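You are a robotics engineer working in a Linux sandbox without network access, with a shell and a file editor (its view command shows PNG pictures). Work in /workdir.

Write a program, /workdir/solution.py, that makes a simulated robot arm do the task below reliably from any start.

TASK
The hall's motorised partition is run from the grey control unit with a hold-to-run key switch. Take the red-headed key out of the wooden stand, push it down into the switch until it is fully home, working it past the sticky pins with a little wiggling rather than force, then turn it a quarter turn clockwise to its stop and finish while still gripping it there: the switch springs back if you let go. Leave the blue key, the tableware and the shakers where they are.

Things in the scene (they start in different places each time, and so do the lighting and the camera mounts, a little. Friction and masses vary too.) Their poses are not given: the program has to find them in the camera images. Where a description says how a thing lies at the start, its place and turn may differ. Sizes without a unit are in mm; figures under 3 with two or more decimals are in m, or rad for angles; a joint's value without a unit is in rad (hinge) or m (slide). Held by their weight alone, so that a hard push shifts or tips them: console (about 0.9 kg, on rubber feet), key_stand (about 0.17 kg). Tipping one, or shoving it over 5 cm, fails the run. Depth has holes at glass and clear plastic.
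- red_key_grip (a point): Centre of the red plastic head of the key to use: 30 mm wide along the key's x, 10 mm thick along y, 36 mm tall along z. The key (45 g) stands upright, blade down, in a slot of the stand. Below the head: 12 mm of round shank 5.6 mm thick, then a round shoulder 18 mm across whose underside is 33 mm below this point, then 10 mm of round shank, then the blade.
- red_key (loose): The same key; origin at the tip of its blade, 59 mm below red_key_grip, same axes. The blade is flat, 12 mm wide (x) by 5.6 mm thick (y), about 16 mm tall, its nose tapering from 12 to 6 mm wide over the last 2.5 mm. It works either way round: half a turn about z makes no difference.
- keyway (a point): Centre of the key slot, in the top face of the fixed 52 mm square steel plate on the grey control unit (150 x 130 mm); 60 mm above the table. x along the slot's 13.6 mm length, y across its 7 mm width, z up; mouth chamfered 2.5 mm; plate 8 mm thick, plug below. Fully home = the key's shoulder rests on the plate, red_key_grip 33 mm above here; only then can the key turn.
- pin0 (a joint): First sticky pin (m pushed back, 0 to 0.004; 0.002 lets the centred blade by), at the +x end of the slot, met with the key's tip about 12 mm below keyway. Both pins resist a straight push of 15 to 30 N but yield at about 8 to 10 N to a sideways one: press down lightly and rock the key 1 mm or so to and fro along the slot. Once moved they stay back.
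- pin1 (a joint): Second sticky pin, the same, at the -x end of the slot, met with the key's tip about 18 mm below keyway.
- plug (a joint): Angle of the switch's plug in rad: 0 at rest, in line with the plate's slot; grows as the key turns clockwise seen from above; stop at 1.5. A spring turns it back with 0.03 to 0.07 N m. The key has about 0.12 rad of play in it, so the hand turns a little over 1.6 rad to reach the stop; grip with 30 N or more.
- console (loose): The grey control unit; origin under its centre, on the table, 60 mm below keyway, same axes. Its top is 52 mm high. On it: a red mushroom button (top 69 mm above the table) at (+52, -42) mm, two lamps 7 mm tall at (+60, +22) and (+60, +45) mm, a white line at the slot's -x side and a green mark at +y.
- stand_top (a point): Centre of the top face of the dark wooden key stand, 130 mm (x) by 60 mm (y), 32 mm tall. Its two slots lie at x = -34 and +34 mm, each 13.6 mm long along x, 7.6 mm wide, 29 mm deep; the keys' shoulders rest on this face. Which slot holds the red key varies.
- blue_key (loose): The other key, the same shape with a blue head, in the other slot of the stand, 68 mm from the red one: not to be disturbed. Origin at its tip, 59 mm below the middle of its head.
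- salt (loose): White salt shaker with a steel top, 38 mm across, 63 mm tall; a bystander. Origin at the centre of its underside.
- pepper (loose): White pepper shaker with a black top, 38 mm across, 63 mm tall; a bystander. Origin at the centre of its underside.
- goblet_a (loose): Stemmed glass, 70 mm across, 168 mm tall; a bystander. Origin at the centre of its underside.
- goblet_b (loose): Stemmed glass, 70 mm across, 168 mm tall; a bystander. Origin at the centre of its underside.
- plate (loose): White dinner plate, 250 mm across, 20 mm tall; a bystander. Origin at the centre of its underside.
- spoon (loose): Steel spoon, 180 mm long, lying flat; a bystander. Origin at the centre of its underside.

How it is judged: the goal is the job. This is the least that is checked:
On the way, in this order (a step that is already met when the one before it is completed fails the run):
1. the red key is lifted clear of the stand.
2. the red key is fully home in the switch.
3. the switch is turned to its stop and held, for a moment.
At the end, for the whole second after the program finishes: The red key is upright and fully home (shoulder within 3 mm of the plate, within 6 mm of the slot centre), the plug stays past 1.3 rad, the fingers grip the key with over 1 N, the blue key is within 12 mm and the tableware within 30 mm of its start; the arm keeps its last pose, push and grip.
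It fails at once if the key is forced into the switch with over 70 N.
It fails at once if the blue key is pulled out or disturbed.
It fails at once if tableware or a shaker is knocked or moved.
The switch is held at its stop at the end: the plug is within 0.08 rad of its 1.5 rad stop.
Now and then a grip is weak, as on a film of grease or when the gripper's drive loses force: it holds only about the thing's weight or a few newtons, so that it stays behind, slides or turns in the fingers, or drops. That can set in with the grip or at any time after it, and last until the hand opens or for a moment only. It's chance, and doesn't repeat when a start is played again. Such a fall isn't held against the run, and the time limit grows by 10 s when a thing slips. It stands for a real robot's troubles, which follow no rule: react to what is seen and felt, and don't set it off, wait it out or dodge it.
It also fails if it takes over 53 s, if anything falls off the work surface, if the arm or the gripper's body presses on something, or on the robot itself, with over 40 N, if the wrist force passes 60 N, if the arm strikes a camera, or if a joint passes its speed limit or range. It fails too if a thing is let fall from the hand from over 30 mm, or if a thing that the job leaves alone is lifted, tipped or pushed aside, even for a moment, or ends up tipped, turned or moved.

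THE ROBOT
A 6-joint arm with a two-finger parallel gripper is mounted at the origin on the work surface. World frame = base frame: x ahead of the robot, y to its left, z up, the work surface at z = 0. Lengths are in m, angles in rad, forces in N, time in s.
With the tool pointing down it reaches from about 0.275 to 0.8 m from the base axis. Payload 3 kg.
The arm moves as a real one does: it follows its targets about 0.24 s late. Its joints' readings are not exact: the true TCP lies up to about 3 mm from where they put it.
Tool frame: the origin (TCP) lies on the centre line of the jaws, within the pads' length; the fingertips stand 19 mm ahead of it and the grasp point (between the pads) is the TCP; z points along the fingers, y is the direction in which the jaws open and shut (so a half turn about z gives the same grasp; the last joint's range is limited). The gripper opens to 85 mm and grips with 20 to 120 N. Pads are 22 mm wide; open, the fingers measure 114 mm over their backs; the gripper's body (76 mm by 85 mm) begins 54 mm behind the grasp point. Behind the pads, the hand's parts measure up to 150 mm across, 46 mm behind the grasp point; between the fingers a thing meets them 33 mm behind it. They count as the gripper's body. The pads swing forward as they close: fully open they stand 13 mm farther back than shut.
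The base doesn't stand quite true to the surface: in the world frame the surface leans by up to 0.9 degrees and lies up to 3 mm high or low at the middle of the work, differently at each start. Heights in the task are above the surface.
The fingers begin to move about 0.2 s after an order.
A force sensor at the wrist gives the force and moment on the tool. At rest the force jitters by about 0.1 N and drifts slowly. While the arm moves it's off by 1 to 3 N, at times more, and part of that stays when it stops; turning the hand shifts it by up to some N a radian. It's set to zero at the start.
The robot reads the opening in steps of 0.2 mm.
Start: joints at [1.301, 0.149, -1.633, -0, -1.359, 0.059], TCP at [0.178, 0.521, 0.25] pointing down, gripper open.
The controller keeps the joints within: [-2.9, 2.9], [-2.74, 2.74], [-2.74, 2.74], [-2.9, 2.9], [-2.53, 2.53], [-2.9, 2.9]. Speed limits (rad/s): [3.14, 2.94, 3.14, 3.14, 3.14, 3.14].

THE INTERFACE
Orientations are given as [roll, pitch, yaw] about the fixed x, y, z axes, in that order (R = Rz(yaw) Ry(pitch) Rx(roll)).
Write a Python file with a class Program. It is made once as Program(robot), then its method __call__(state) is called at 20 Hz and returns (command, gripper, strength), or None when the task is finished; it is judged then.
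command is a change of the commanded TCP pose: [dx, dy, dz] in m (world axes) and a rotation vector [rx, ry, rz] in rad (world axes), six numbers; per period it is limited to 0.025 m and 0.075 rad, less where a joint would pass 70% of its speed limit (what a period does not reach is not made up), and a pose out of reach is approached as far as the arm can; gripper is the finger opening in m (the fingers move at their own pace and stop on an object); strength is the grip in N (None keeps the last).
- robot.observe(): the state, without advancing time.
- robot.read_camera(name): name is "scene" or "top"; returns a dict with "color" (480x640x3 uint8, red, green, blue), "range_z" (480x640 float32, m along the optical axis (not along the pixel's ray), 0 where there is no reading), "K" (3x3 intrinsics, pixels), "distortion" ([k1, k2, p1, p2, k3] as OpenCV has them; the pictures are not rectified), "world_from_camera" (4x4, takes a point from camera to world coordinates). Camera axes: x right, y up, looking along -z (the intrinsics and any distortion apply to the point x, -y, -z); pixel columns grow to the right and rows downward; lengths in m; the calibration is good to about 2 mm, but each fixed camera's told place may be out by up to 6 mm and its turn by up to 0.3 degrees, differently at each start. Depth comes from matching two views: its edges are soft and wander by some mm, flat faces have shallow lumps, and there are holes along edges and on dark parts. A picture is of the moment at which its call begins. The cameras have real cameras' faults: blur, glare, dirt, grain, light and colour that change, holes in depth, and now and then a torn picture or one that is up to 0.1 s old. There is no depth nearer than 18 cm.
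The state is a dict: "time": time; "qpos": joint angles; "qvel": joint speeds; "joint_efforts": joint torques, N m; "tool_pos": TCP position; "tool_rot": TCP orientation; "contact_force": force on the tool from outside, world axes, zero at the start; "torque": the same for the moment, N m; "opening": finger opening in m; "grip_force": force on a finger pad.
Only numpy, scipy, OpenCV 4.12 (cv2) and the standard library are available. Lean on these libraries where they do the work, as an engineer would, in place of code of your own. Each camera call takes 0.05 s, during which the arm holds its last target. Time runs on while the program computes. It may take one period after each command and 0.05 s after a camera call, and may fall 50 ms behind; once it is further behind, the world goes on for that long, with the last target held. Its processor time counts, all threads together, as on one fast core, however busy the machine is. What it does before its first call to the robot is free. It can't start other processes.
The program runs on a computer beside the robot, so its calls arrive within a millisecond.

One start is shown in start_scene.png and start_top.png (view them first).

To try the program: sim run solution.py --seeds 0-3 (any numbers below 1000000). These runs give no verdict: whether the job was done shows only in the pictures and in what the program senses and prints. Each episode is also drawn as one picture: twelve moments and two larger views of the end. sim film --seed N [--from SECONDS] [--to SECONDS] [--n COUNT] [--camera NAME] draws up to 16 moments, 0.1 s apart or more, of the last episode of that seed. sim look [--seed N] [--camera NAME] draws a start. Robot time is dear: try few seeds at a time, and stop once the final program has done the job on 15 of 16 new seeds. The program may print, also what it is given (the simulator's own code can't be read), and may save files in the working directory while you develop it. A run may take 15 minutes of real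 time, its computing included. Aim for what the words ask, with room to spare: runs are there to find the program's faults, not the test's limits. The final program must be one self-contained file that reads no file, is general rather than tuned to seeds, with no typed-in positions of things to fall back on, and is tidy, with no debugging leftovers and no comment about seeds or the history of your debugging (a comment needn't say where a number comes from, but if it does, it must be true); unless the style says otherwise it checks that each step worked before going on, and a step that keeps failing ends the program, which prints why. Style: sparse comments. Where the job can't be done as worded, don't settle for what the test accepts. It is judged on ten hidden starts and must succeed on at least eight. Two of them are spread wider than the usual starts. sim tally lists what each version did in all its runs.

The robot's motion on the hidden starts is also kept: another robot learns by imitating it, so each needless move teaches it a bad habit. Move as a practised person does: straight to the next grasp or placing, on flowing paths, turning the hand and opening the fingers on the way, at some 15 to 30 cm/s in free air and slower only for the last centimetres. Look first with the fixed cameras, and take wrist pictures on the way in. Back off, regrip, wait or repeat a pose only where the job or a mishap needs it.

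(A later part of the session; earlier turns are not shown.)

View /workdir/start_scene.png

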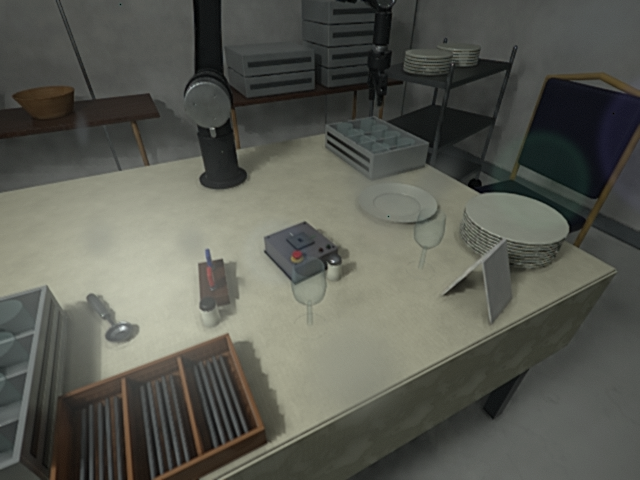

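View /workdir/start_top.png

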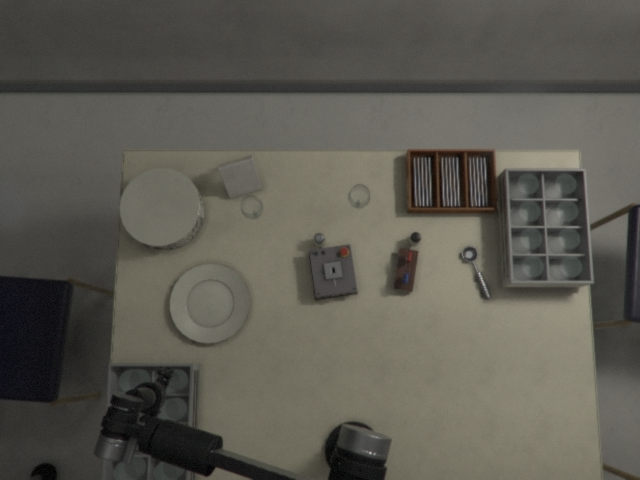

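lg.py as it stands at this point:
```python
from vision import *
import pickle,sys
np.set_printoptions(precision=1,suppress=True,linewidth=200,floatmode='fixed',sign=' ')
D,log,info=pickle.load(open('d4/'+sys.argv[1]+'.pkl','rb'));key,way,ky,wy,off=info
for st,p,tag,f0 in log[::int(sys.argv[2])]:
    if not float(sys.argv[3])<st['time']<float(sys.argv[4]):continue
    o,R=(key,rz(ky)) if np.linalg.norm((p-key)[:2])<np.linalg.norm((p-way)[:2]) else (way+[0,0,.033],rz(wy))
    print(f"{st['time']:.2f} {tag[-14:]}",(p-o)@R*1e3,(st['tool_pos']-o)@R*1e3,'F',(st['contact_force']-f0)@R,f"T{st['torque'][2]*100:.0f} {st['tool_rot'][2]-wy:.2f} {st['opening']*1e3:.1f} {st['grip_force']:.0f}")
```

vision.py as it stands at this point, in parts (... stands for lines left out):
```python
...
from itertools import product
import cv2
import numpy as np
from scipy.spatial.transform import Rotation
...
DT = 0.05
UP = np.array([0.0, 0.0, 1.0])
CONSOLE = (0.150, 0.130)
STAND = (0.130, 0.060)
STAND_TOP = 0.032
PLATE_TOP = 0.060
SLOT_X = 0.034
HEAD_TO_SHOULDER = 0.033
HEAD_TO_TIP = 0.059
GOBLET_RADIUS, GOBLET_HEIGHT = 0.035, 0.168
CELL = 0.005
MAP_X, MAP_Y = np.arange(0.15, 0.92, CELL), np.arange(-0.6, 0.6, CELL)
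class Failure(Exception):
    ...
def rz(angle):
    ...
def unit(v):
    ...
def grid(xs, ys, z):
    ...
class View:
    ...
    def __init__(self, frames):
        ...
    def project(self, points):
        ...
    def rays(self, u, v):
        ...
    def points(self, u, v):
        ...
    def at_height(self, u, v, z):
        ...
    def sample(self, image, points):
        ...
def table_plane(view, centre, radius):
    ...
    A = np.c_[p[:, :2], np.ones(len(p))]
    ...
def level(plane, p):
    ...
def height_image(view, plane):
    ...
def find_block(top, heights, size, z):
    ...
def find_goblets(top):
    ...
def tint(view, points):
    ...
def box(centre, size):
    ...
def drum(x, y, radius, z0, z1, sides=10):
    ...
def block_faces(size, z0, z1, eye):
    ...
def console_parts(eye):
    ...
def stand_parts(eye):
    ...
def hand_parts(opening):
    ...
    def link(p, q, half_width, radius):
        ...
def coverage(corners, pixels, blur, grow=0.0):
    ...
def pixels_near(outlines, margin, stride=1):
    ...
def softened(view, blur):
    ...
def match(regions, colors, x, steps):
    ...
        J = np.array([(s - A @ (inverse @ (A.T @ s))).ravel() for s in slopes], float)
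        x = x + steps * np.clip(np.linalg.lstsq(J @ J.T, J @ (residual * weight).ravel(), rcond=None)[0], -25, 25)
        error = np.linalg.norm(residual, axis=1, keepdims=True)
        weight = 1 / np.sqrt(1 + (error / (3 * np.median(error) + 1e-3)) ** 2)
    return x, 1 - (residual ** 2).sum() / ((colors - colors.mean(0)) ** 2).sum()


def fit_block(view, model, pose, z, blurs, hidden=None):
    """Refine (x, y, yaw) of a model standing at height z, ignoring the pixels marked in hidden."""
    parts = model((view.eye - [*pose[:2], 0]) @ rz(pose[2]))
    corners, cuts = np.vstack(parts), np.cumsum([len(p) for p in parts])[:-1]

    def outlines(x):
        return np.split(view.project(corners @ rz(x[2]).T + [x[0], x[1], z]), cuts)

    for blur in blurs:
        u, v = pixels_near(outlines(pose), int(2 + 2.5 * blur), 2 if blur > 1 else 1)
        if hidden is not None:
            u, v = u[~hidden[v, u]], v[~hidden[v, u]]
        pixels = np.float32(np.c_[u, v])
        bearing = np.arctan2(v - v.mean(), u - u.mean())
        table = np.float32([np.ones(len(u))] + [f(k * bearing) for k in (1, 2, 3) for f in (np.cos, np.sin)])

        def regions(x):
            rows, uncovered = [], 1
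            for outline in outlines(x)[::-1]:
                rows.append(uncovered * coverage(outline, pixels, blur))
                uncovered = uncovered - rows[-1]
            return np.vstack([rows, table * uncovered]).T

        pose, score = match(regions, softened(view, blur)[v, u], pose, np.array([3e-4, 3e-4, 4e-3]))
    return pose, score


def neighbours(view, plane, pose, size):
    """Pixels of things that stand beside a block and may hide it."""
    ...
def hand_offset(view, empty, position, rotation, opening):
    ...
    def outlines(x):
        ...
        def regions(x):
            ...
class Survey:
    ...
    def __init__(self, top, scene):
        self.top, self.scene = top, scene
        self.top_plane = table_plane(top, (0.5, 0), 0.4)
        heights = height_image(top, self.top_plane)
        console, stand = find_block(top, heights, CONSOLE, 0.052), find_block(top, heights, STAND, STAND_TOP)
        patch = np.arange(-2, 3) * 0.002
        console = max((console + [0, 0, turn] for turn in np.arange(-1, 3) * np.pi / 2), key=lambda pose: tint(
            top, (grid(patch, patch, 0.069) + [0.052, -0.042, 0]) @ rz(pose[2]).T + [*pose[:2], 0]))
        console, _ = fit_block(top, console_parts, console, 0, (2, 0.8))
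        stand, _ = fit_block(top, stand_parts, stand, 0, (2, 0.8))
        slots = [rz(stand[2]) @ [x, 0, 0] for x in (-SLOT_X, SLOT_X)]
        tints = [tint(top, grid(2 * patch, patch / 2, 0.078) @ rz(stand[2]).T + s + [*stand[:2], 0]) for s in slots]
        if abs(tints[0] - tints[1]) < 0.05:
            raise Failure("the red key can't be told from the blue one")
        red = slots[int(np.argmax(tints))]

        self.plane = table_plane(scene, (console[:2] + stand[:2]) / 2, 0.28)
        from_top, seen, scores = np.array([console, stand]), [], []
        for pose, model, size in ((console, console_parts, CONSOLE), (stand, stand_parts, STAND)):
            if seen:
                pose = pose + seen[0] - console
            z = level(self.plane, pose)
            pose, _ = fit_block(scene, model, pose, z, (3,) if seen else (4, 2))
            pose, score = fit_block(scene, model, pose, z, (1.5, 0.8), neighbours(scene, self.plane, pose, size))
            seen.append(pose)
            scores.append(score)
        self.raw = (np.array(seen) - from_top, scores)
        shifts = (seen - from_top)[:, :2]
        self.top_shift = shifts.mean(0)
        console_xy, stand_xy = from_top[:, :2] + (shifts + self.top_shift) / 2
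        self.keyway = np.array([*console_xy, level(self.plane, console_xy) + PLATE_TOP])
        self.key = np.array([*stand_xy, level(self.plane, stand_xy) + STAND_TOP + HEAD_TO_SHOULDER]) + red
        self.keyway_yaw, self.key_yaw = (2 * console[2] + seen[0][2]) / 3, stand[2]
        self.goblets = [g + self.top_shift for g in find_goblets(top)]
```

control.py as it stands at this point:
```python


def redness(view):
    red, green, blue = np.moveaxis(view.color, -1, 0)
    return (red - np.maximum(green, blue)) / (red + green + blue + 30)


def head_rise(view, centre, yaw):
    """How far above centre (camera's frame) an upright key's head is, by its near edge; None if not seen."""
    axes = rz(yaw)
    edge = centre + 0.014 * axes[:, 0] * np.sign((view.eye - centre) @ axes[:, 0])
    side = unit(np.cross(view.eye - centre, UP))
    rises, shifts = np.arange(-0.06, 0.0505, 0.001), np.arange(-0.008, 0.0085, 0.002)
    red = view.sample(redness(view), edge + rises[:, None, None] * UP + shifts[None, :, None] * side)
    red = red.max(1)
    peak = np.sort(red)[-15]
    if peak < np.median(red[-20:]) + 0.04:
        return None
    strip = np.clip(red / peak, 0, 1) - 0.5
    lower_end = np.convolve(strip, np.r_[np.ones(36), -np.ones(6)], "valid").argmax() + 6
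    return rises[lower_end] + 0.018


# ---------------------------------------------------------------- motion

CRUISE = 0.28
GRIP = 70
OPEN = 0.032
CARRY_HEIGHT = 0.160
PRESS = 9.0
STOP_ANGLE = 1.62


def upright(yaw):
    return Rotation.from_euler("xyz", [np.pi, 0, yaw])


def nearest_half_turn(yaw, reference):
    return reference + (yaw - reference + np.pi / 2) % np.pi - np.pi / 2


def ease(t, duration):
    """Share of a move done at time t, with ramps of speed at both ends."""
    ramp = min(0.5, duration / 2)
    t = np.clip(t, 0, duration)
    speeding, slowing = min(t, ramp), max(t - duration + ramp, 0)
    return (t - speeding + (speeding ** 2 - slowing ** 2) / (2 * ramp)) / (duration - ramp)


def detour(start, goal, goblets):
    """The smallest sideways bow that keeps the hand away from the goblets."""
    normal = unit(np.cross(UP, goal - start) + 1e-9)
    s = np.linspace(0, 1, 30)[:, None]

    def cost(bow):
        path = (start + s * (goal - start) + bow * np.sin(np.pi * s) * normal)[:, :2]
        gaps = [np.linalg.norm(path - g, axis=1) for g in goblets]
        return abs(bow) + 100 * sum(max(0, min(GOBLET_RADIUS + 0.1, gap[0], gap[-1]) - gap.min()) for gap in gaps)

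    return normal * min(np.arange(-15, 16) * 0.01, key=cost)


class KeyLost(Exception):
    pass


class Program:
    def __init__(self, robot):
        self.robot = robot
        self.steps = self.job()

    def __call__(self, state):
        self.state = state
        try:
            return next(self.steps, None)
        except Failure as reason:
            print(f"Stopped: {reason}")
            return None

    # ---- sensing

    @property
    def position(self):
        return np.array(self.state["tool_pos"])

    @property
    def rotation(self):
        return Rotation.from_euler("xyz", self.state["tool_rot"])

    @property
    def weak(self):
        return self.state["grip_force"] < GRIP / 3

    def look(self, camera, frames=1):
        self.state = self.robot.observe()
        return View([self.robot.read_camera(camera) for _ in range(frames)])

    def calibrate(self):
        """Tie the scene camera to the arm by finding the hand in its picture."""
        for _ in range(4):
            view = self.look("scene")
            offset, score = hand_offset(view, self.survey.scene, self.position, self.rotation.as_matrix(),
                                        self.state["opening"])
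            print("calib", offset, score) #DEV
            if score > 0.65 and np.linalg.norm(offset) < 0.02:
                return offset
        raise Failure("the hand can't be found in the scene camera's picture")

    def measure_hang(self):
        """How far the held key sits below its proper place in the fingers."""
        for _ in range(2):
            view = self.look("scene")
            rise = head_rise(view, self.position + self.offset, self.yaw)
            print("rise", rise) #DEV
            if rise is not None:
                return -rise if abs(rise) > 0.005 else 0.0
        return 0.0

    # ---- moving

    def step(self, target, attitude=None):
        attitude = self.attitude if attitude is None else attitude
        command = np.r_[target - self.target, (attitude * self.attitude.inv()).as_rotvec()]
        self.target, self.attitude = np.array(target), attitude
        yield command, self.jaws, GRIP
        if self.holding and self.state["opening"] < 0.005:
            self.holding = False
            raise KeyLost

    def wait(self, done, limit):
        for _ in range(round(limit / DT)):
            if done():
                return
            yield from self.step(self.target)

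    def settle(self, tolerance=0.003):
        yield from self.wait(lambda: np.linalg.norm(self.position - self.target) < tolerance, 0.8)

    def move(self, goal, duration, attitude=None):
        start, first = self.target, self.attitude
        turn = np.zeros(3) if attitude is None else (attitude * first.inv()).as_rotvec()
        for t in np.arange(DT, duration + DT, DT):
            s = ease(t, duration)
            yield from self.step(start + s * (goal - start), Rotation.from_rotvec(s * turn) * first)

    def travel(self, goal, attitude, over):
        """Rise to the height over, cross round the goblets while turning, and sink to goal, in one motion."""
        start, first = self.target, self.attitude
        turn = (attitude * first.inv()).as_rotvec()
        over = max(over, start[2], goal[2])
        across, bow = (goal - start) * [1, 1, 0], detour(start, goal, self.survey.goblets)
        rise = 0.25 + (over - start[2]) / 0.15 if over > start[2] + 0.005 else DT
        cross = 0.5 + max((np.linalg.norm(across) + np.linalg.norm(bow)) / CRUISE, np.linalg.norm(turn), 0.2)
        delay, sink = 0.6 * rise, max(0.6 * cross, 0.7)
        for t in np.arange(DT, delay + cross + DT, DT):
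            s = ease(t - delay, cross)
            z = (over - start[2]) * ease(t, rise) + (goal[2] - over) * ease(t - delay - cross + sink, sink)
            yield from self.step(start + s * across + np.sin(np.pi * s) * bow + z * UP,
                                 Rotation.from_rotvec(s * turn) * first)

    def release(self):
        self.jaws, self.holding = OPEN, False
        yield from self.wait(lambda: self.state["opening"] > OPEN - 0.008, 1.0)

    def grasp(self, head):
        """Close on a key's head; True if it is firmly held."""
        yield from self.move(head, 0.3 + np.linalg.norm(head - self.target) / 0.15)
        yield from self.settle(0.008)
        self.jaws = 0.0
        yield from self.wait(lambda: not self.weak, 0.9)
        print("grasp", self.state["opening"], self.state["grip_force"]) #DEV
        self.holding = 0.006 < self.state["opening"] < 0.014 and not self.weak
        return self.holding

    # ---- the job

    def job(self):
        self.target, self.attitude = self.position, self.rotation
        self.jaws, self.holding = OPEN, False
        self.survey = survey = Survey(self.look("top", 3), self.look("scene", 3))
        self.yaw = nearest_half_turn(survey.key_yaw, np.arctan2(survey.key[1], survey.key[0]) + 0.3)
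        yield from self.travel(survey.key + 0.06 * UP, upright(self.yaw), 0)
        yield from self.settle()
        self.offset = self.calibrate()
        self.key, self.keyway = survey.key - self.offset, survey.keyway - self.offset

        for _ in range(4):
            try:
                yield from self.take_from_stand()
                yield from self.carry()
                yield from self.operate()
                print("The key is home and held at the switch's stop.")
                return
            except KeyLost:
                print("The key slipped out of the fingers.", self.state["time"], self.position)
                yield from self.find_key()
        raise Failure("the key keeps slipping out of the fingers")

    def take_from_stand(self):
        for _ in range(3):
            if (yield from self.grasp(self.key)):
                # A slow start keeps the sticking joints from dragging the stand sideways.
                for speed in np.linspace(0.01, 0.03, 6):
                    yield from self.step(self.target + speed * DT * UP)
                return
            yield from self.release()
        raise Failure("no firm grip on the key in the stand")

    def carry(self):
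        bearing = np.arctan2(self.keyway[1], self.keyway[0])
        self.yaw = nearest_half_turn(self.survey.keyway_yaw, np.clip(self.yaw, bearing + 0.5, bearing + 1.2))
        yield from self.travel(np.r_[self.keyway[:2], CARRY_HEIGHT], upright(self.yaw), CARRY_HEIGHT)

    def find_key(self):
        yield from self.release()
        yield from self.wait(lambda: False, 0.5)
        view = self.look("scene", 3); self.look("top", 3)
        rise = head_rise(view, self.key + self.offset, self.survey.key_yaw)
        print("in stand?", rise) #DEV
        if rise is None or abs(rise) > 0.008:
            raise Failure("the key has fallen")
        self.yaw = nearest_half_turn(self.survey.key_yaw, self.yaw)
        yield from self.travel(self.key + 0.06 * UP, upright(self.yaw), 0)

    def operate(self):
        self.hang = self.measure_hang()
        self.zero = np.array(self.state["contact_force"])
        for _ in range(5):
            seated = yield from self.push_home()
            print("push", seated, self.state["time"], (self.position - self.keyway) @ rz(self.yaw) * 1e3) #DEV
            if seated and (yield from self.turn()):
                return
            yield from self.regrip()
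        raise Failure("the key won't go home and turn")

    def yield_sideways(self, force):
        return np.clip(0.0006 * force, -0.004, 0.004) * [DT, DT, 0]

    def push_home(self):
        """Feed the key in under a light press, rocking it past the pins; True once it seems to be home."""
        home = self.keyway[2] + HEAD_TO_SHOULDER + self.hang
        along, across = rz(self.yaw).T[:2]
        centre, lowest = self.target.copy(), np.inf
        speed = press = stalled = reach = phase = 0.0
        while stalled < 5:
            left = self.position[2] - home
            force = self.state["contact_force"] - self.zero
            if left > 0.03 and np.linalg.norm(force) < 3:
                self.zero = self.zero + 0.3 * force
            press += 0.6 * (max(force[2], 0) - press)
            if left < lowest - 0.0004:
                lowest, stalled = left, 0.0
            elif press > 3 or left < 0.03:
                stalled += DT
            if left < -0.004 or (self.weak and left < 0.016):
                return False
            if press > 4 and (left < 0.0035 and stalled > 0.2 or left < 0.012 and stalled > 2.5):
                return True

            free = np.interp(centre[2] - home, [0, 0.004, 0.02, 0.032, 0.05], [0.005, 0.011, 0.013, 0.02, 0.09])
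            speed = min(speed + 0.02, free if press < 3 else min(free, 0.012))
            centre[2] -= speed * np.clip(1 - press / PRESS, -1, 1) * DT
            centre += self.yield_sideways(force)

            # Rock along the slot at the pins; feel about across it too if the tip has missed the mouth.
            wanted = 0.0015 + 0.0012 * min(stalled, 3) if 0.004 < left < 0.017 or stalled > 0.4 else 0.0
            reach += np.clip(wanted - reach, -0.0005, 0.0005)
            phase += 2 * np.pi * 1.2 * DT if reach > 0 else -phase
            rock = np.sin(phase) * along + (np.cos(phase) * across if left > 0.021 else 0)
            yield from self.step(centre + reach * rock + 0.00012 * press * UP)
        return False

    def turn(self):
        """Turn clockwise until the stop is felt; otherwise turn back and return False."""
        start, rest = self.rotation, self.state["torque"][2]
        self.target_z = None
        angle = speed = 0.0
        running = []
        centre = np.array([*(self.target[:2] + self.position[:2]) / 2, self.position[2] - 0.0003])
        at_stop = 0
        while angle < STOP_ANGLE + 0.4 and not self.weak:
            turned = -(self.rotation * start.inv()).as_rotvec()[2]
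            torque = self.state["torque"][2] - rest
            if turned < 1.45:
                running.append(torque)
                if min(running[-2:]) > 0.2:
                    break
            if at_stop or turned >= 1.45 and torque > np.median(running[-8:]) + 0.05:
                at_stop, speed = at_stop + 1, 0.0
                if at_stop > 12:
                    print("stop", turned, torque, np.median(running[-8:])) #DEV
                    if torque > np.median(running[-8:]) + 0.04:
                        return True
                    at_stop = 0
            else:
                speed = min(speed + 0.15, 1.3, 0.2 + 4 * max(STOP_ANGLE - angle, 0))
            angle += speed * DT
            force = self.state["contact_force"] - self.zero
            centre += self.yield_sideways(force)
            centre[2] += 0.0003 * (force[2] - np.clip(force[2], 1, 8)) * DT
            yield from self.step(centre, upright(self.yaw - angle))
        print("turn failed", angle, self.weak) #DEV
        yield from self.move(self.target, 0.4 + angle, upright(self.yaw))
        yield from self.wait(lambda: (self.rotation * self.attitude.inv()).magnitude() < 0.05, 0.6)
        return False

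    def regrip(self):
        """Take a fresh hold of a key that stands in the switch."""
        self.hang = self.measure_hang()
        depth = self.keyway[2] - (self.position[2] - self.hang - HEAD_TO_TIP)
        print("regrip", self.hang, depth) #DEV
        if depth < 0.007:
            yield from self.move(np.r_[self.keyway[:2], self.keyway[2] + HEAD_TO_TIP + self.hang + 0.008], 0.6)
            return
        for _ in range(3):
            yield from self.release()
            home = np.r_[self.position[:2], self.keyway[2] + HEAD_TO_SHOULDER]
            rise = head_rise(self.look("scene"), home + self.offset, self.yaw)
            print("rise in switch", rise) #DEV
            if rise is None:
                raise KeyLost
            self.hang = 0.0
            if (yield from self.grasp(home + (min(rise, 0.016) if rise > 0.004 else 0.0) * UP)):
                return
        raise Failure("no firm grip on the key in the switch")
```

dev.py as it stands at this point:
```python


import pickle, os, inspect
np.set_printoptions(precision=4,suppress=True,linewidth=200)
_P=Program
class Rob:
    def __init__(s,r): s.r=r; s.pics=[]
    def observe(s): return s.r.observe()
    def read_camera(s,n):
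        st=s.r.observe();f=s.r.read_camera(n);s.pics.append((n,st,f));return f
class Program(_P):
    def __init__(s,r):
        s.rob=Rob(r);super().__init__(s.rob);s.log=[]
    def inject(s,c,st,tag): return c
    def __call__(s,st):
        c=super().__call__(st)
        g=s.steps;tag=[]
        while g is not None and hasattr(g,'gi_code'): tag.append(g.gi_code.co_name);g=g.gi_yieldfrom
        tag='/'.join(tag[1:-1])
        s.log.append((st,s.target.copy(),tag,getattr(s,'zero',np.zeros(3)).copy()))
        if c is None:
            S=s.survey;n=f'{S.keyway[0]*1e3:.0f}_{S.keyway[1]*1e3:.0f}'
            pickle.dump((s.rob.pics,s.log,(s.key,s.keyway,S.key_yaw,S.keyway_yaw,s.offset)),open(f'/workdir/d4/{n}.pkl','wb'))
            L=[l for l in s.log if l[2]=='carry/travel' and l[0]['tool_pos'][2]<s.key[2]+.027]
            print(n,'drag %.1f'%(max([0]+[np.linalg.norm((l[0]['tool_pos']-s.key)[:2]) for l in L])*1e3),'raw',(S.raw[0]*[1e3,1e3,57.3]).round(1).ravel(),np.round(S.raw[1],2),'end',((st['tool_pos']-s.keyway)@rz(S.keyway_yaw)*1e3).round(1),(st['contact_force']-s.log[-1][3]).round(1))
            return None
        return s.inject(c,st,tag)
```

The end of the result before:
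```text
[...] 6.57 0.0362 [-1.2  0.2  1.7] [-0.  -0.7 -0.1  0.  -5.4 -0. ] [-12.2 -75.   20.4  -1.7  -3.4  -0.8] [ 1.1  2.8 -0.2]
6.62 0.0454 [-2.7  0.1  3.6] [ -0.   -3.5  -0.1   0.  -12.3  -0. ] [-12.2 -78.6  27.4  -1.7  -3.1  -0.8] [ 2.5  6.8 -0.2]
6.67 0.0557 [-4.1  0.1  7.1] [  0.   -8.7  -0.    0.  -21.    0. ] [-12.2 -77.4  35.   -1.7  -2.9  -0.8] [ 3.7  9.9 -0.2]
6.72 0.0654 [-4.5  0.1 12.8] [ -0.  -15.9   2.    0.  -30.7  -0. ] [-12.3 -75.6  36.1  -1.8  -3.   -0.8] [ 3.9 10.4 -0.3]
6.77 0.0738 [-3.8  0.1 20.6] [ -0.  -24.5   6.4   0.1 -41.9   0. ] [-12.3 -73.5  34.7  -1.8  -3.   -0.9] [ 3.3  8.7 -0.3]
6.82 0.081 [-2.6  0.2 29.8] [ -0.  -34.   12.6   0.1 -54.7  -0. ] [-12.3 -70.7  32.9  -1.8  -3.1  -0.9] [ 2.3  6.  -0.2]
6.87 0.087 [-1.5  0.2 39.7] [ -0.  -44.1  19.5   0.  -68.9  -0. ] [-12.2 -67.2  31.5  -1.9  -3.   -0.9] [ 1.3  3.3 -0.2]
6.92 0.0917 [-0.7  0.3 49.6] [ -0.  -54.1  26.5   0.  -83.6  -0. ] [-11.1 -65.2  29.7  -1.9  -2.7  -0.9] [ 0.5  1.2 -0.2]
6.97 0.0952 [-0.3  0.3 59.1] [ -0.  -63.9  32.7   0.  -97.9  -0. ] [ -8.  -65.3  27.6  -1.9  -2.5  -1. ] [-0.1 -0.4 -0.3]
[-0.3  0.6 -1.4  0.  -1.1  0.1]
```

```bash
cd /workdir; python3 lg.py 495_168 2 16.5 22; echo; python3 lg.py 587_70 3 12.5 19; cat > v10.py <<'E'
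exec(open('vision.py').read()+open('control.py').read())
import pickle,glob
np.set_printoptions(linewidth=250)
for f in sorted(glob.glob('d4/*')):
    D,log,(key,way,ky,wy,off)=pickle.load(open(f,'rb'));print(f)
    for n,st,fr in D[7:9]:
        view=View([fr]);centre=st['tool_pos']+off;axes=rz(wy)
        edge = centre + 0.014 * axes[:, 0] * np.sign((view.eye - centre) @ axes[:, 0])
        side = unit(np.cross(view.eye - centre, UP))
        rises, shifts = np.arange(-0.06, 0.0505, 0.003), np.arange(-0.008, 0.0085, 0.002)
        red = view.sample(redness(view), edge + rises[:, None, None] * UP + shifts[None, :, None] * side)
        print((red.max(1)*100).astype(int))
print((rises*1e3).round().astype(int))
E
python3 v10.py
```

```text
16.57 rate/push_home [  0.2   1.7  15.3] [  0.4   1.8  19.2] F [ 3.2  3.4  1.4] T3 -0.00 9.3 69
16.68 rate/push_home [  0.4   1.9  14.3] [  0.4   1.9  18.0] F [ 3.9  2.8  1.6] T3 -0.00 9.3 69
16.77 rate/push_home [  0.8   2.0  13.3] [  0.4   2.0  16.9] F [ 4.2  1.7  1.4] T3 -0.00 9.3 69
16.88 rate/push_home [  2.3   2.1  12.3] [  0.4   2.0  15.7] F [ 4.2  1.4  1.6] T4 -0.00 9.3 69
16.98 rate/push_home [  2.6   2.1  11.3] [  0.5   2.1  14.5] F [ 3.8  0.6  1.4] T4 -0.00 9.3 69
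17.07 rate/push_home [  2.1   2.2  10.4] [  0.5   2.1  12.9] F [ 3.9  1.1  2.6] T3 -0.00 9.3 69
17.18 rate/push_home [ 1.2  2.2  9.9] [  0.5   2.1  11.4] F [ 3.6  1.2  4.6] T3 -0.00 9.3 69
17.27 rate/push_home [ 0.5  2.3  9.1] [  0.6   2.1  10.6] F [ 2.5  0.9  2.7] T5 -0.00 9.3 69
17.38 rate/push_home [ 0.3  2.3  8.2] [  0.7   2.2  10.5] F [ 0.3 -0.2  2.3] T4 -0.00 9.3 69
17.48 rate/push_home [ 0.7  2.2  7.2] [  0.8   2.3  10.4] F [-2.3 -1.2  1.7] T4 -0.00 9.3 69
17.57 rate/push_home [ 1.8  2.2  6.3] [ 0.8  2.3  9.8] F [-2.6 -0.1  1.9] T2 -0.00 9.3 69
17.68 rate/push_home [ 2.5  2.2  5.4] [ 0.8  2.3  8.9] F [-3.5 -0.2  1.8] T3 -0.00 9.3 69
17.77 rate/push_home [ 2.7  2.2  5.9] [ 0.9  2.4  7.8] F [-2.7 -0.3 10.8] T3 -0.00 9.3 70
17.88 rate/push_home [ 2.2  2.2  6.3] [ 1.4  2.6  6.6] F [-0.1  0.2  9.4] T4 -0.00 9.3 70
17.98 rate/push_home [ 1.2  2.2  5.3] [ 1.4  2.6  5.7] F [ 1.0  0.5  3.0] T3 -0.00 9.3 69
18.07 rate/push_home [ 0.2  2.2  4.3] [ 1.3  2.5  5.6] F [ 1.4  0.2  2.6] T4 -0.00 9.3 69
18.18 rate/push_home [-0.4  2.2  3.4] [ 1.4  2.6  5.6] F [ 0.2 -0.6  1.5] T4 -0.00 9.3 69
18.27 rate/push_home [-0.1  2.2  2.7] [ 1.5  2.7  5.5] F [-0.7  0.0  3.6] T3 -0.00 9.3 69
18.38 rate/push_home [ 1.1  2.1  2.2] [ 1.3  2.8  4.5] F [ 1.1 -0.1  2.5] T4 0.00 9.3 69
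18.48 rate/push_home [ 2.0  2.2  1.4] [ 1.0  2.8  3.8] F [ 2.8  0.3  0.6] T3 0.00 9.3 69
18.57 rate/push_home [ 1.6  2.2  0.6] [ 1.0  2.8  3.8] F [ 2.5  0.0 -0.9] T3 0.00 9.3 69
18.68 rate/push_home [ 1.8  2.2  0.4] [ 1.1  2.8  3.1] F [ 2.7 -0.1  2.9] T4 0.00 9.3 69
18.77 rate/push_home [ 1.9  2.2  0.1] [ 1.1  2.8  1.9] F [ 3.1  0.3  2.5] T3 0.00 9.3 69
18.88 rate/push_home [ 2.1  2.2  1.5] [ 1.1  2.8  1.5] F [ 1.9 -0.6 17.9] T3 0.00 9.3 71
18.98 rate/push_home [ 2.2  2.1  2.4] [ 1.1  2.8  1.5] F [ 1.9 -0.5 17.8] T4 0.00 9.3 71
19.07 rate/push_home [ 2.3  2.1  3.0] [ 1.1  2.8  1.5] F [ 1.9 -0.5 17.8] T3 0.00 9.3 71
19.18 operate/turn [ 1.8  2.4  1.5] [ 1.1  2.8  1.5] F [ 1.9 -0.5 17.8] T4 0.00 9.3 71
19.27 operate/turn [ 1.9  2.4  1.8] [ 1.1  2.8  1.5] F [ 1.9 -0.6 17.7] T3 0.00 9.3 71
19.38 operate/turn [ 2.1  2.4  2.1] [ 1.1  2.8  1.5] F [ 2.5 -0.3 17.6] T9 -0.01 9.3 71
19.48 operate/turn [ 2.2  2.3  2.4] [ 1.1  2.8  1.5] F [ 2.4 -0.1 17.4] T6 -0.05 9.3 71
19.57 operate/turn [ 2.4  2.3  2.7] [ 1.1  2.8  1.5] F [ 2.5 -1.0 18.2] T11 -0.11 9.3 71
19.68 operate/turn [ 2.5  2.3  3.0] [ 1.1  2.8  1.5] F [  2.4   0.0  18.2] T10 -0.20 9.3 71
19.77 operate/turn [ 2.7  2.2  3.3] [ 1.1  2.8  1.5] F [ 2.5 -0.7 17.8] T11 -0.30 9.3 71
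19.88 operate/turn [ 2.8  2.2  3.6] [ 1.1  2.8  1.5] F [ 2.6 -0.7 17.8] T12 -0.42 9.3 71
19.98 operate/turn [ 2.9  2.1  3.9] [ 1.1  2.8  1.5] F [ 0.7 -1.3 17.5] T13 -0.55 9.3 71
20.07 operate/turn [ 2.9  2.0  4.1] [ 1.2  2.8  1.6] F [ 0.3 -2.0 13.6] T12 -0.68 9.3 71
20.18 operate/turn [ 2.9  1.9  4.3] [ 1.2  2.8  1.6] F [ 0.2 -2.4 14.5] T12 -0.81 9.3 71
20.27 operate/turn [ 2.9  1.7  4.4] [ 1.1  2.8  1.6] F [ 0.9 -2.0 12.2] T14 -0.94 9.3 70
20.38 operate/turn [ 3.0  1.7  4.5] [ 1.1  2.8  1.6] F [ 0.6 -1.3 12.2] T13 -1.07 9.3 70
20.48 operate/turn [ 3.1  1.6  4.6] [ 1.0  2.7  1.6] F [ 2.0 -0.9  6.1] T14 -1.20 9.3 69
20.57 operate/turn [ 3.2  1.5  4.6] [ 1.0  2.7  1.7] F [ 2.1 -1.8  6.5] T14 -1.32 9.3 69
20.68 operate/turn [ 3.2  1.4  4.6] [ 1.0  2.7  1.6] F [ 0.6 -1.5  5.4] T14 -1.42 9.3 69
20.77 operate/turn [ 3.3  1.3  4.6] [ 1.0  2.7  1.7] F [ 2.1 -1.5  5.6] T13 -1.50 9.3 69
20.88 operate/turn [ 3.4  1.2  4.6] [ 0.9  2.7  1.7] F [ 1.9 -1.2  5.7] T14 -1.55 9.3 69
20.98 operate/turn [ 3.5  1.2  4.6] [ 0.9  2.7  1.6] F [ 1.6 -0.5  5.6] T14 -1.59 9.3 69
21.07 operate/turn [ 3.6  1.1  4.5] [ 0.8  2.7  1.8] F [ 1.1 -0.4 -5.3] T13 -1.62 9.3 68
21.18 operate/turn [ 3.6  1.1  4.3] [ 0.5  2.5  2.4] F [-0.3 -0.5 -4.7] T13 -1.65 9.3 68
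21.27 operate/turn [ 3.5  1.1  4.2] [ 0.7  2.6  3.3] F [-2.7 -1.2 -4.2] T12 -1.67 9.3 68
21.38 operate/turn [ 3.4  1.0  4.0] [ 1.5  2.6  3.9] F [ 0.1 -0.4 -8.4] T12 -1.69 9.3 68
21.48 operate/turn [ 3.3  1.0  3.7] [ 2.2  1.9  4.2] F [-1.0 -0.5 -8.4] T9 -1.71 9.3 68
21.57 operate/turn [ 3.2  1.0  3.4] [ 2.6  1.4  4.3] F [-1.7 -0.8 -8.0] T10 -1.73 9.3 68
21.68 operate/turn [ 3.1  0.9  3.1] [ 2.8  1.1  4.3] F [-1.0 -0.8 -8.2] T8 -1.75 9.3 68
21.77 operate/turn [ 3.1  0.9  2.9] [ 2.8  0.9  3.9] F [-1.6 -1.1 -5.2] T8 -1.77 9.3 68
21.88 operate/turn [ 3.0  0.8  2.8] [ 2.8  0.8  3.8] F [-1.2 -0.5 -2.7] T11 -1.79 9.3 69
21.98 operate/turn [ 2.9  0.8  2.7] [ 2.8  0.8  3.8] F [-1.3 -0.3 -3.1] T11 -1.81 9.3 69

12.61 rate/push_home [-3.1  1.7  7.1] [-1.4  2.1  9.3] F [ 2.4  0.4 -2.1] T-1 -0.00 9.3 68
12.76 rate/push_home [ 0.8  1.8  5.8] [-1.6  2.0  9.0] F [ 5.4  1.2  3.6] T-0 -0.00 9.3 69
12.91 rate/push_home [ 3.5  1.9  5.0] [-1.5  1.9  8.9] F [ 1.7  1.3  3.8] T0 -0.00 9.3 69
13.06 rate/push_home [ 1.7  1.9  4.8] [-1.4  1.9  8.1] F [-0.6 -0.7 10.6] T-0 0.00 9.3 70
13.21 rate/push_home [-2.0  1.9  4.0] [-0.8  2.2  6.5] F [ 0.4 -0.2  2.7] T-1 0.00 9.3 69
13.36 rate/push_home [-2.1  1.9  2.8] [-0.4  2.4  6.4] F [-3.3 -0.8  1.7] T-1 0.00 9.3 69
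13.51 rate/push_home [-1.0  1.8  1.8] [-0.2  2.5  5.2] F [-1.5 -0.6  2.0] T-2 0.00 9.3 69
13.66 rate/push_home [ 0.1  1.8  0.8] [-0.4  2.4  3.9] F [ 0.2 -0.2  0.9] T-0 0.00 9.3 69
13.81 rate/push_home [-0.7  1.7  0.1] [-0.4  2.4  3.8] F [ 0.1 -0.3  2.4] T-1 0.00 9.3 69
13.96 rate/push_home [-0.7  1.7  0.2] [-0.3  2.4  2.3] F [-0.5 -0.8  9.6] T-1 0.00 9.3 70
14.11 rate/push_home [-0.7  1.6  1.3] [-0.3  2.4  2.2] F [-0.4 -0.8 13.9] T-1 0.00 9.3 71
14.26 operate/turn [-0.5  2.0  2.1] [-0.3  2.4  2.2] F [-0.5 -0.8 14.0] T-3 0.00 9.3 71
14.41 operate/turn [-0.6  1.9  2.3] [-0.3  2.4  2.2] F [-0.5 -0.6 14.1] T2 -0.01 9.3 71
14.56 operate/turn [-0.6  1.8  2.6] [-0.3  2.4  2.2] F [-0.2  0.1 13.9] T1 -0.05 9.3 71
14.71 operate/turn [-0.7  1.7  2.9] [-0.3  2.4  2.2] F [-0.6 -2.4 15.1] T4 -0.15 9.3 71
14.86 operate/turn [-0.7  1.6  3.2] [-0.3  2.4  2.2] F [ 0.4 -0.3 15.8] T5 -0.31 9.3 71
15.01 operate/turn [-0.6  1.6  3.6] [-0.3  2.4  2.2] F [  1.1   0.9  14.3] T5 -0.49 9.3 71
15.16 operate/turn [-0.5  1.9  3.8] [-0.2  2.5  2.2] F [  2.3   4.0  13.7] T5 -0.68 9.3 70
15.31 operate/turn [-0.1  2.3  4.1] [-0.2  2.5  2.2] F [  4.7   5.1  13.7] T8 -0.87 9.3 70
15.46 operate/turn [ 0.4  2.9  4.3] [-0.2  2.6  2.3] F [  5.7   7.4  11.7] T9 -1.07 9.3 70
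15.61 operate/turn [ 0.7  3.4  4.3] [-0.0  2.6  2.3] F [ 3.8  4.2  5.5] T6 -1.26 9.3 69
15.76 operate/turn [ 1.0  3.6  4.3] [ 0.1  2.6  2.4] F [ 3.4  2.7  0.7] T7 -1.43 9.3 69
15.91 operate/turn [ 1.2  3.8  4.3] [ 0.3  2.7  2.4] F [ 0.5  0.8  4.1] T6 -1.53 9.3 69
16.06 operate/turn [ 1.2  3.8  4.3] [ 0.4  2.8  2.4] F [ 0.1 -0.2  4.6] T7 -1.60 9.3 69
16.21 operate/turn [ 1.2  3.8  4.3] [ 0.4  2.8  2.6] F [ 1.6  0.6 -2.4] T6 -1.64 9.3 68
16.36 operate/turn [ 1.3  3.9  4.0] [ 0.5  2.8  3.1] F [ 0.4  0.4 -5.6] T5 -1.67 9.3 68
16.51 operate/turn [ 1.3  3.9  3.8] [ 0.7  2.9  3.7] F [-0.8  0.1 -3.7] T9 -1.71 9.3 68
16.66 operate/turn [ 1.2  3.9  3.6] [ 0.8  3.4  3.9] F [-0.6 -0.0 -4.8] T12 -1.73 9.3 68
16.81 operate/turn [ 1.2  3.9  3.3] [ 0.8  4.0  3.9] F [-0.4  0.3 -5.6] T10 -1.76 9.3 68
16.96 operate/turn [ 1.1  3.9  3.0] [ 0.7  4.0  3.9] F [-0.8  0.1 -5.3] T11 -1.79 9.3 68
17.11 operate/turn [ 1.0  3.9  2.8] [ 0.8  4.0  3.9] F [-1.1  0.2 -3.5] T16 -1.82 9.3 68
17.26 operate/turn [ 1.0  3.9  2.6] [ 0.8  4.0  3.9] F [-0.1 -0.3 -1.9] T22 -1.85 9.3 68
17.41 operate/turn [ 1.0  3.9  2.6] [ 0.8  4.0  3.9] F [-0.2  0.3 -0.5] T24 -1.86 9.3 69
17.56 operate/turn [ 0.9  3.9  2.5] [ 0.9  4.1  3.9] F [-1.7  0.0  1.6] T23 -1.87 9.3 69
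17.71  [ 0.8  3.9  2.5] [ 0.9  4.1  3.8] F [-2.2 -0.3  3.3] T23 -1.87 9.3 69
d4/429_136.pkl
[ 3  4  5  4  3  3  2  2  2  2  2  3  6  9 15 26 39 44 43 42 42 43 44 42 36 34 39 44 34 23 30 31 30 30 29 30 28]
[ 6  8 11 14 13  9  7  7  7  6  5  4  6 12 20 27 34 40 41 40 39 39 39 37 31 25 26 36 46 42 34 31 29 31 32 32 30]
d4/495_168.pkl
[ 1  1  1  1  1  1  2  2  2  2  2  3  5  7 12 24 37 40 37 35 37 36 35 37 36 31 28 29 21  7  6  6  5  3  4  6  6]
[ 2  2  3  4  6  6  5  4  3  2  3  3  5  8 13 22 33 39 38 37 41 44 45 46 44 36 29 27 27 22  7  7 10  7  4  1  1]
d4/587_70.pkl
[-1 -1  0  0  1  1  2  2  2  2  2  2  4 18 33 44 52 57 57 59 57 56 59 61 60 59 59 57 47 37 18  5  2  1  1  1  2]
d4/622_108.pkl
[ 0  0  0  0  0  0  0  0  0  0  0  0  0  0  1  4 11 15 16 17 16 16 16 16 15 14 11  7  3  0  0  0  0  0  0 -1 -1]
d4/622_179.pkl
[ 2  2  2  3  3  3  3  3  3  5  9 13 15 19 25 34 40 42 43 42 41 41 41 39 39 42 45 44 32 33 34 31 27 27 27 26 23]
d4/663_206.pkl
[ 0  0  0  0  0  0  0  0  1  1  1  1  1  1  3  9 16 22 22 18 16 17 19 21 20 20 19 19 20 19 16 10  6  2  3  1  0]
d4/666_128.pkl
[ 3  2  1  2  5  6  7  5  3  2  2  3  6  9 18 29 36 37 31 33 43 37 34 40 50 47 38 10  4  2  0  0  2  3  2  2  2]
d4/672_72.pkl
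[ 1  1  1  1  1  1  1  2  2  2  2  2  2  3  5  7 14 22 22 20 21 26 24 23 24 24 27 35 45 48 46 47 37 13  4  3  3]
[ 2  2  2  3  3  1  0  0  0  0  1  1  0  0  1  5  9 12 13 13 18 21 21 23 26 25 24 28 41 41 42 44 45 40 25 11  6]
[-60 -57 -54 -51 -48 -45 -42 -39 -36 -33 -30 -27 -24 -21 -18 -15 -12  -9  -6  -3   0   3   6   9  12  15  18  21  24  27  30  33  36  39  42  45  48]
```

```bash
cd /workdir; python3 - <<'E'
import re
v=open('vision.py').read()
v=v.replace('''def fit_block(view, model, pose, z, blurs, hidden=None):
    """Refine (x, y, yaw) of a model standing at height z, ignoring the pixels marked in hidden."""''','''def fit_model(view, model, pose, z, blurs, hidden=None, turning=True):
    """Refine (x, y, yaw) of a model standing at height z, ignoring the pixels marked in hidden."""''').replace('fit_block','fit_model').replace('np.array([3e-4, 3e-4, 4e-3])','np.array([3e-4, 3e-4, 4e-3 * turning])')
a=v.index('        self.plane = table_plane(scene')
v=v[:a]+'''        self.plane = table_plane(scene, (console[:2] + stand[:2]) / 2, 0.28)
        console_shift = self.scene_shift(console_parts, CONSOLE, console, 0, (4, 2))
        stand_shift = self.scene_shift(stand_parts, STAND, stand, console_shift, (3,))
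        self.raw = np.array([console_shift, stand_shift]) #DEV
        self.top_shift = (console_shift + stand_shift) / 2
        self.keyway = self.place(console, console_shift, PLATE_TOP)
        self.key = self.place(stand, stand_shift, STAND_TOP + HEAD_TO_SHOULDER) + red
        self.keyway_yaw, self.key_yaw = console[2], stand[2]
        self.goblets = [g + self.top_shift[:2] for g in find_goblets(top)]

    def scene_shift(self, model, size, pose, guess, blurs):
        z = level(self.plane, pose)
        seen, _ = fit_model(self.scene, model, pose + guess, z, blurs, turning=False)
        hidden = neighbours(self.scene, self.plane, seen, size)
        seen, score = fit_model(self.scene, model, seen, z, (1.5, 0.8), hidden, turning=False)
        if np.linalg.norm(seen - pose) > 0.04:
            raise Failure("the two cameras disagree")
        return seen - pose

    def place(self, pose, shift, height):
        """The scene camera is sure across its line of sight; along it the top camera has a say."""
        sight = unit((pose - self.scene.eye) * [1, 1, 0])
        point = pose + shift + sight * (sight @ (self.top_shift - shift)) / 2
        return np.array([*point[:2], level(self.plane, point) + height])
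'''
open('vision.py','w').write(v)
c=open('control.py').read()
def sub(a,b,new):
    global c
    i=c.index(a);j=c.index(b,i);c=c[:i]+new+c[j:]
sub('    rises, shifts','# ------','''    rises, shifts = np.arange(-0.054, 0.0355, 0.001), np.arange(-0.006, 0.0065, 0.002)
    red = view.sample(redness(view), edge + rises[:, None, None] * UP + shifts[None, :, None] * side).max(1)
    above = np.convolve(red, np.ones(9) / 9, "valid")[9:]
    below = np.convolve(red, np.ones(9) / 9, "valid")[:-9]
    step = (above - below) / (abs(above) + 0.3)
    return rises[9 + step.argmax()] + 0.0145 if step.max() > 0.12 else None


''')
sub('    def calibrate','    # ---- moving','''    def calibrate(self):
        """Tie the scene camera to the arm here, by finding the hand in its picture."""
        for _ in range(4):
            view = self.look("scene")
            offset, score = hand_offset(view, self.survey.scene, self.position, self.rotation.as_matrix(),
                                        self.state["opening"])
            print("calib", offset * 1e3, score) #DEV
            if score > 0.65 and np.linalg.norm(offset) < 0.02:
                return offset, view
        raise Failure("the hand can't be found in the scene camera's picture")

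    def measure_hang(self, view):
        """How far the held key sits below its proper place in the fingers."""
        rise = head_rise(view, self.position + self.offset, self.yaw)
        print("rise", rise) #DEV
        return -rise if rise is not None and abs(rise) > 0.004 else 0.0

''')
sub('    def settle','    def move','''    def settle(self):
        for _ in range(16):
            before = self.position
            yield from self.step(self.target)
            if np.linalg.norm(self.position - before) < 0.012 * DT:
                return

''')
c=c.replace('yield from self.settle(0.008)','yield from self.wait(lambda: np.linalg.norm(self.position - head) < 0.008, 0.8)')
c=c.replace('self.offset = self.calibrate()','self.offset, _ = self.calibrate()')
c=c.replace('self.key, self.keyway = survey.key - self.offset, survey.keyway - self.offset','self.key = survey.key - self.offset')
c=c.replace('''            yield from self.step(start + s * across + np.sin(np.pi * s) * bow + z * UP,
''','''            # The wrist starts to lift before the stiffer shoulder does, which would drag the key inward.
            outward = 0.004 * np.interp(t, [0, 0.15, 0.3, 0.55], [0, 1, 1, 0]) * (rise > DT) * unit(start * [1, 1, 0])
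            yield from self.step(start + s * across + np.sin(np.pi * s) * bow + z * UP + outward,
''')
sub('                # A slow start','                return\n','')
sub('    def carry','    def find_key','''    def carry(self):
        """Bring the key over the keyway, sight the hand there and line up."""
        keyway = self.survey.keyway - self.offset
        bearing = np.arctan2(keyway[1], keyway[0])
        self.yaw = nearest_half_turn(self.survey.keyway_yaw, np.clip(self.yaw, bearing + 0.5, bearing + 1.2))
        yield from self.travel(keyway + (HEAD_TO_TIP + 0.028) * UP, upright(self.yaw), CARRY_HEIGHT)
        yield from self.settle()
        offset, view = self.calibrate()
        sight = unit(self.position - view.eye)
        self.offset = offset - sight * (sight @ (offset - self.offset)) / 2
        self.keyway = self.survey.keyway - self.offset
        self.hang = max(self.measure_hang(view), 0.0)
        self.zero = np.array(self.state["contact_force"])
        yield from self.move(self.keyway + (HEAD_TO_TIP + self.hang + 0.007) * UP, 0.45)

''')
c=c.replace('''        self.hang = self.measure_hang()
        self.zero = np.array(self.state["contact_force"])
        for''','        for').replace('self.hang = self.measure_hang()','self.hang = self.measure_hang(self.look("scene"))')
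sub('    def yield_sideways','    def regrip','''    def give_way(self, force):
        """Sideways step that eases the load on the key."""
        return np.clip(0.0005 * (force - np.clip(force, -1.5, 1.5)), -0.003, 0.003) * [DT, DT, 0]

    def push_home(self):
        """Feed the key in under a light press, rocking it past the pins; True once it seems to be home."""
        home = self.keyway[2] + HEAD_TO_SHOULDER + self.hang
        along, across = rz(self.yaw).T[:2]
        centre, lowest, side = self.target.copy(), np.inf, 0.0
        stalled = reach = phase = 0.0
        feeling = np.zeros(3)
        while True:
            left = self.position[2] - home
            force = self.state["contact_force"] - self.zero
            if left > 0.03 and np.linalg.norm(force) < 2.5:
                self.zero = self.zero + 0.3 * force
            at_mouth = left > 0.021
            if left < lowest - 0.0005:
                lowest, stalled = left, 0.0
            else:
                stalled += DT
            if left < -0.005 or stalled > (9 if at_mouth else 4) or self.weak and left < 0.016:
                return False
            if force[2] > 5 and left < 0.012 and stalled > np.interp(left, [0.0025, 0.005, 0.008], [0.15, 1.5, 2.5]):
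                return True

            # The arm presses in proportion to how far its target leads it.
            speed = np.interp(centre[2] - home, [0.002, 0.005, 0.02, 0.023, 0.028, 0.032],
                              [0.006, 0.011, 0.012, 0.007, 0.007, 0.016])
            lead = np.interp(force[2], [3, PRESS, 2 * PRESS, 3 * PRESS], [0.03, 0.002, 0.0007, -0.001])
            centre[2] = max(centre[2] - speed * DT, self.position[2] - lead)
            centre += self.give_way(force)

            # A tip that has landed beside the mouth feels for it: across the slot first, then along it too.
            if at_mouth and stalled > 0.5:
                side = side or np.copysign(1, force @ across)
                t = stalled - 0.5
                feeling = (side * min(0.005 + 0.001 * t, 0.008) * np.sin(2.6 * t) * across
                           + 0.009 * np.sin(max(t - 2.4, 0)) * along)
            elif feeling.any() and stalled == 0:
                centre[:2], feeling = self.position[:2], np.zeros(3)

            wanted = 0.002 + 0.001 * min(stalled, 2) if 0.0045 < left < 0.017 or not at_mouth and stalled > 0.4 else 0
            reach += np.clip(wanted - reach, -0.0005, 0.0005)
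            phase = phase + 2 * np.pi * 1.2 * DT if reach > 0 else 0.0
            yield from self.step(centre + feeling + reach * np.sin(phase) * along)

    def turn(self):
        """Turn clockwise, still pressing, until the stop is felt; otherwise turn back and return False."""
        start, rest = self.rotation, self.state["torque"][2]
        centre = np.array([*(self.target[:2] + self.position[:2]) / 2, self.position[2] - 0.0007])
        angle = speed = held = 0.0
        torques, spring = [0.0, 0.0], 0.0
        while angle < STOP_ANGLE + 0.45 and not self.weak:
            turned = -(self.rotation * start.inv()).as_rotvec()[2]
            torques.append(self.state["torque"][2] - rest)
            torque = np.median(torques[-3:])
            if turned < 1.45:
                spring = np.median(torques[-8:])
                if torque > 0.25:
                    break
            if turned >= 1.45 and torque > spring + 0.06:
                held, speed = held + DT, 0.0
                if held > 0.6:
                    print("stop", turned, torque, spring) #DEV
                    return True
            else:
                held, speed = 0.0, min(speed + 0.15, 1.3, 0.25 + 4 * max(STOP_ANGLE - angle, 0))
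            angle += speed * DT
            force = self.state["contact_force"] - self.zero
            centre += self.give_way(force)
            centre[2] += 0.0004 * (force[2] - np.clip(force[2], 4, 20)) * DT
            yield from self.step(centre, upright(self.yaw - angle))
        print("turn failed", angle, self.weak) #DEV
        yield from self.move(self.target, 0.4 + angle, upright(self.yaw))
        yield from self.wait(lambda: (self.rotation * self.attitude.inv()).magnitude() < 0.05, 0.6)
        return False

''')
open('control.py','w').write(c)
d=open('dev.py').read()
d=d.replace("(S.raw[0]*[1e3,1e3,57.3]).round(1).ravel(),np.round(S.raw[1],2)","(S.raw[:,:2]*1e3).round(1).ravel()").replace('s.keyway,S.key_yaw','kw,S.key_yaw').replace("st['tool_pos']-s.keyway","st['tool_pos']-kw").replace("            S=s.survey;","            kw=getattr(s,'keyway',s.survey.keyway);S=s.survey;")
d=d.replace("(st['contact_force']-s.log[-1][3]).round(1))","(st['contact_force']-s.log[-1][3]).round(1),'mouth',np.round(max([0]+[np.linalg.norm(l[0]['contact_force']-l[3]) for l in s.log if 'push' in l[2] and l[0]['tool_pos'][2]>kw[2]+.054]),1))")
open('dev.py','w').write(d)
E
cat vision.py control.py dev.py > t3.py; sim run t3.py --seeds 0-7 | grep -v drawn
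```

```text
seed 0: ran (16.64 s, 0.39 s of it while the program computed)
  peaks (forces smoothed over 0.04 s; joint_speed as a share of its limit): {'wrist_N': 11.62, 'joint_speed': 0.41}
  printed:
    calib [-3.5591 -0.5042  5.2749] 0.93773633
    grasp 0.009264 68.40678334236145
    calib [-2.6392 -0.7252  4.9481] 0.86362946
    rise -0.001499999999999965
    push True 12.4917 [-0.1083  0.3451 34.5709]
    stop 1.7775562685769293 0.27474371704541733 0.09315556068574363
    The key is home and held at the switch's stop.
    664_206 drag 1.2 raw [-2.9 -1.8 -5.9 -3.1] end [ 0.7  1.2 34.6] [ 0.2 -1.7  9.4] mouth 1.0
seed 1: ran (17.02 s, 0.37 s of it while the program computed)
  peaks (forces smoothed over 0.04 s; joint_speed as a share of its limit): {'wrist_N': 34.7, 'joint_speed': 0.41}
  printed:
    calib [ 1.5375 -0.5853 -4.6588] 0.8777004
    grasp 0.009264 69.2777931690216
    calib [ 0.8052 -0.5536 -3.9344] 0.9168117
    rise 0.0005000000000000369
    push True 12.7667 [ 1.2542 -0.1714 34.4488]
    stop 1.7963257366564416 0.263988318728069 0.1152376194964083
    The key is home and held at the switch's stop.
    622_108 drag 1.4 raw [ 10.6 -14.8   8.3 -13.9] end [-0.4 -0.4 34.4] [-1.  -3.6 17.3] mouth 9.6
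seed 2: ran (22.39 s, 0.39 s of it while the program computed)
  peaks (forces smoothed over 0.04 s; joint_speed as a share of its limit): {'wrist_N': 26.45, 'joint_speed': 0.41}
  printed:
    calib [-1.6312  3.3079 -3.3485] 0.91833115
    grasp 0.009264 68.4684705734253
    calib [-2.7806  2.9001 -2.7597] 0.8345271
    rise -0.004499999999999968
    push True 13.1917 [-1.7248  1.0215 39.7212]
    turn failed 0.8549999999999998 False
    rise -0.002499999999999966
    regrip 0.0 0.01981311920079165
    rise in switch 0.00450000000000004
    grasp 0.009264 68.83784294128418
    push True 18.1917 [-1.7999  1.3547 30.6515]
    stop 1.7910164065806653 0.3095355436205209 0.11361612666489032
    The key is home and held at the switch's stop.
    621_179 drag 1.4 raw [-6.3  0.1 -6.8  2.1] end [-1.4  1.6 30.6] [ 1.7  1.7 17.6] mouth 19.9
seed 3: ran (19.64 s, 0.34 s of it while the program computed)
  peaks (forces smoothed over 0.04 s; joint_speed as a share of its limit): {'wrist_N': 22.21, 'joint_speed': 0.41}
  printed:
    calib [ 1.4592  1.9986 -1.5942] 0.9146339
    grasp 0.009264 68.39606165885925
    calib [-0.3954 -0.5433 -2.9378] 0.87889963
    rise 0.0015000000000000378
    push True 15.5417 [-2.4463  2.5477 33.2797]
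    stop 1.77580799274203 0.2626858638672412 0.07818217975372133
    The key is home and held at the switch's stop.
    429_135 drag 0.8 raw [6.7 3.2 3.8 5.9] end [-2.2  3.2 33.3] [-3.  -2.7 20.8] mouth 20.0
seed 4: ran (24.36 s, 0.36 s of it while the program computed)
  peaks (forces smoothed over 0.04 s; joint_speed as a share of its limit): {'wrist_N': 31.78, 'joint_speed': 0.41}
  printed:
    calib [-2.2954 -0.2586  3.5813] 0.94148797
    grasp 0.009071000000000001 68.22025179862976
    calib [-3.2385  0.433   3.1954] 0.7914508
    rise 0.0035000000000000395
    push True 19.6583 [ 4.556   3.1377 34.6988]
    stop 1.8240285985021651 0.3369609275168694 0.1227846465504198
    The key is home and held at the switch's stop.
    672_72 drag 1.6 raw [ 6.9  1.9 13.4 -2.4] end [ 2.9  2.  34.6] [-3.9  7.5 19.1] mouth 32.7
seed 5: ran (17.44 s, 0.34 s of it while the program computed)
  peaks (forces smoothed over 0.04 s; joint_speed as a share of its limit): {'wrist_N': 16.67, 'joint_speed': 0.41}
  printed:
    calib [ 3.2155 -0.3453  1.6187] 0.8862407
    grasp 0.009264 68.87304782867432
    calib [ 0.2531 -1.9037 -0.0466] 0.8888525
    rise 0.0005000000000000369
    push True 13.2417 [-0.415   2.0666 35.6395]
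    stop 1.7909351112634087 0.24027607799926914 0.060971753952448825
    The key is home and held at the switch's stop.
    666_128 drag 0.8 raw [ 5.2 -1.7  8.9 -3.2] end [-0.4  2.1 35.6] [-4.4 -2.1 16.6] mouth 10.6
seed 6: ran (17.08 s, 0.33 s of it while the program computed)
  peaks (forces smoothed over 0.04 s; joint_speed as a share of its limit): {'wrist_N': 23.71, 'joint_speed': 0.41}
  printed:
    calib [3.0177 0.6521 0.9551] 0.9417481
    grasp 0.009264 68.80598187446594
    calib [ 1.7808 -1.4202  0.6124] 0.8773172
    rise 0.0005000000000000369
    push True 12.8833 [ 0.1943  0.8778 34.2415]
    stop 1.7875543478424083 0.316583980961902 0.1327954980465883
    The key is home and held at the switch's stop.
    495_168 drag 0.9 raw [8.8 2.9 2.1 4.2] end [-0.1  1.2 34.2] [-3.5 -1.7 23.8] mouth 5.8
seed 7: ran (16.81 s, 0.36 s of it while the program computed)
  peaks (forces smoothed over 0.04 s; joint_speed as a share of its limit): {'wrist_N': 15.65, 'joint_speed': 0.41}
  printed:
    calib [-1.519   2.4633  1.5592] 0.93558013
    grasp 0.009264 68.79741668701172
    calib [-0.3092  1.6086  1.6139] 0.8508965
    rise -0.004499999999999968
    push True 12.6083 [ 0.0962  1.5744 34.989 ]
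    stop 1.7911465504865915 0.2905582835564096 0.08016606208396568
    The key is home and held at the switch's stop.
    587_70 drag 1.3 raw [2.4 2.  0.6 2.5] end [ 0.1  2.3 35. ] [ 2.   1.3 15. ] mouth 9.0
8 run
```

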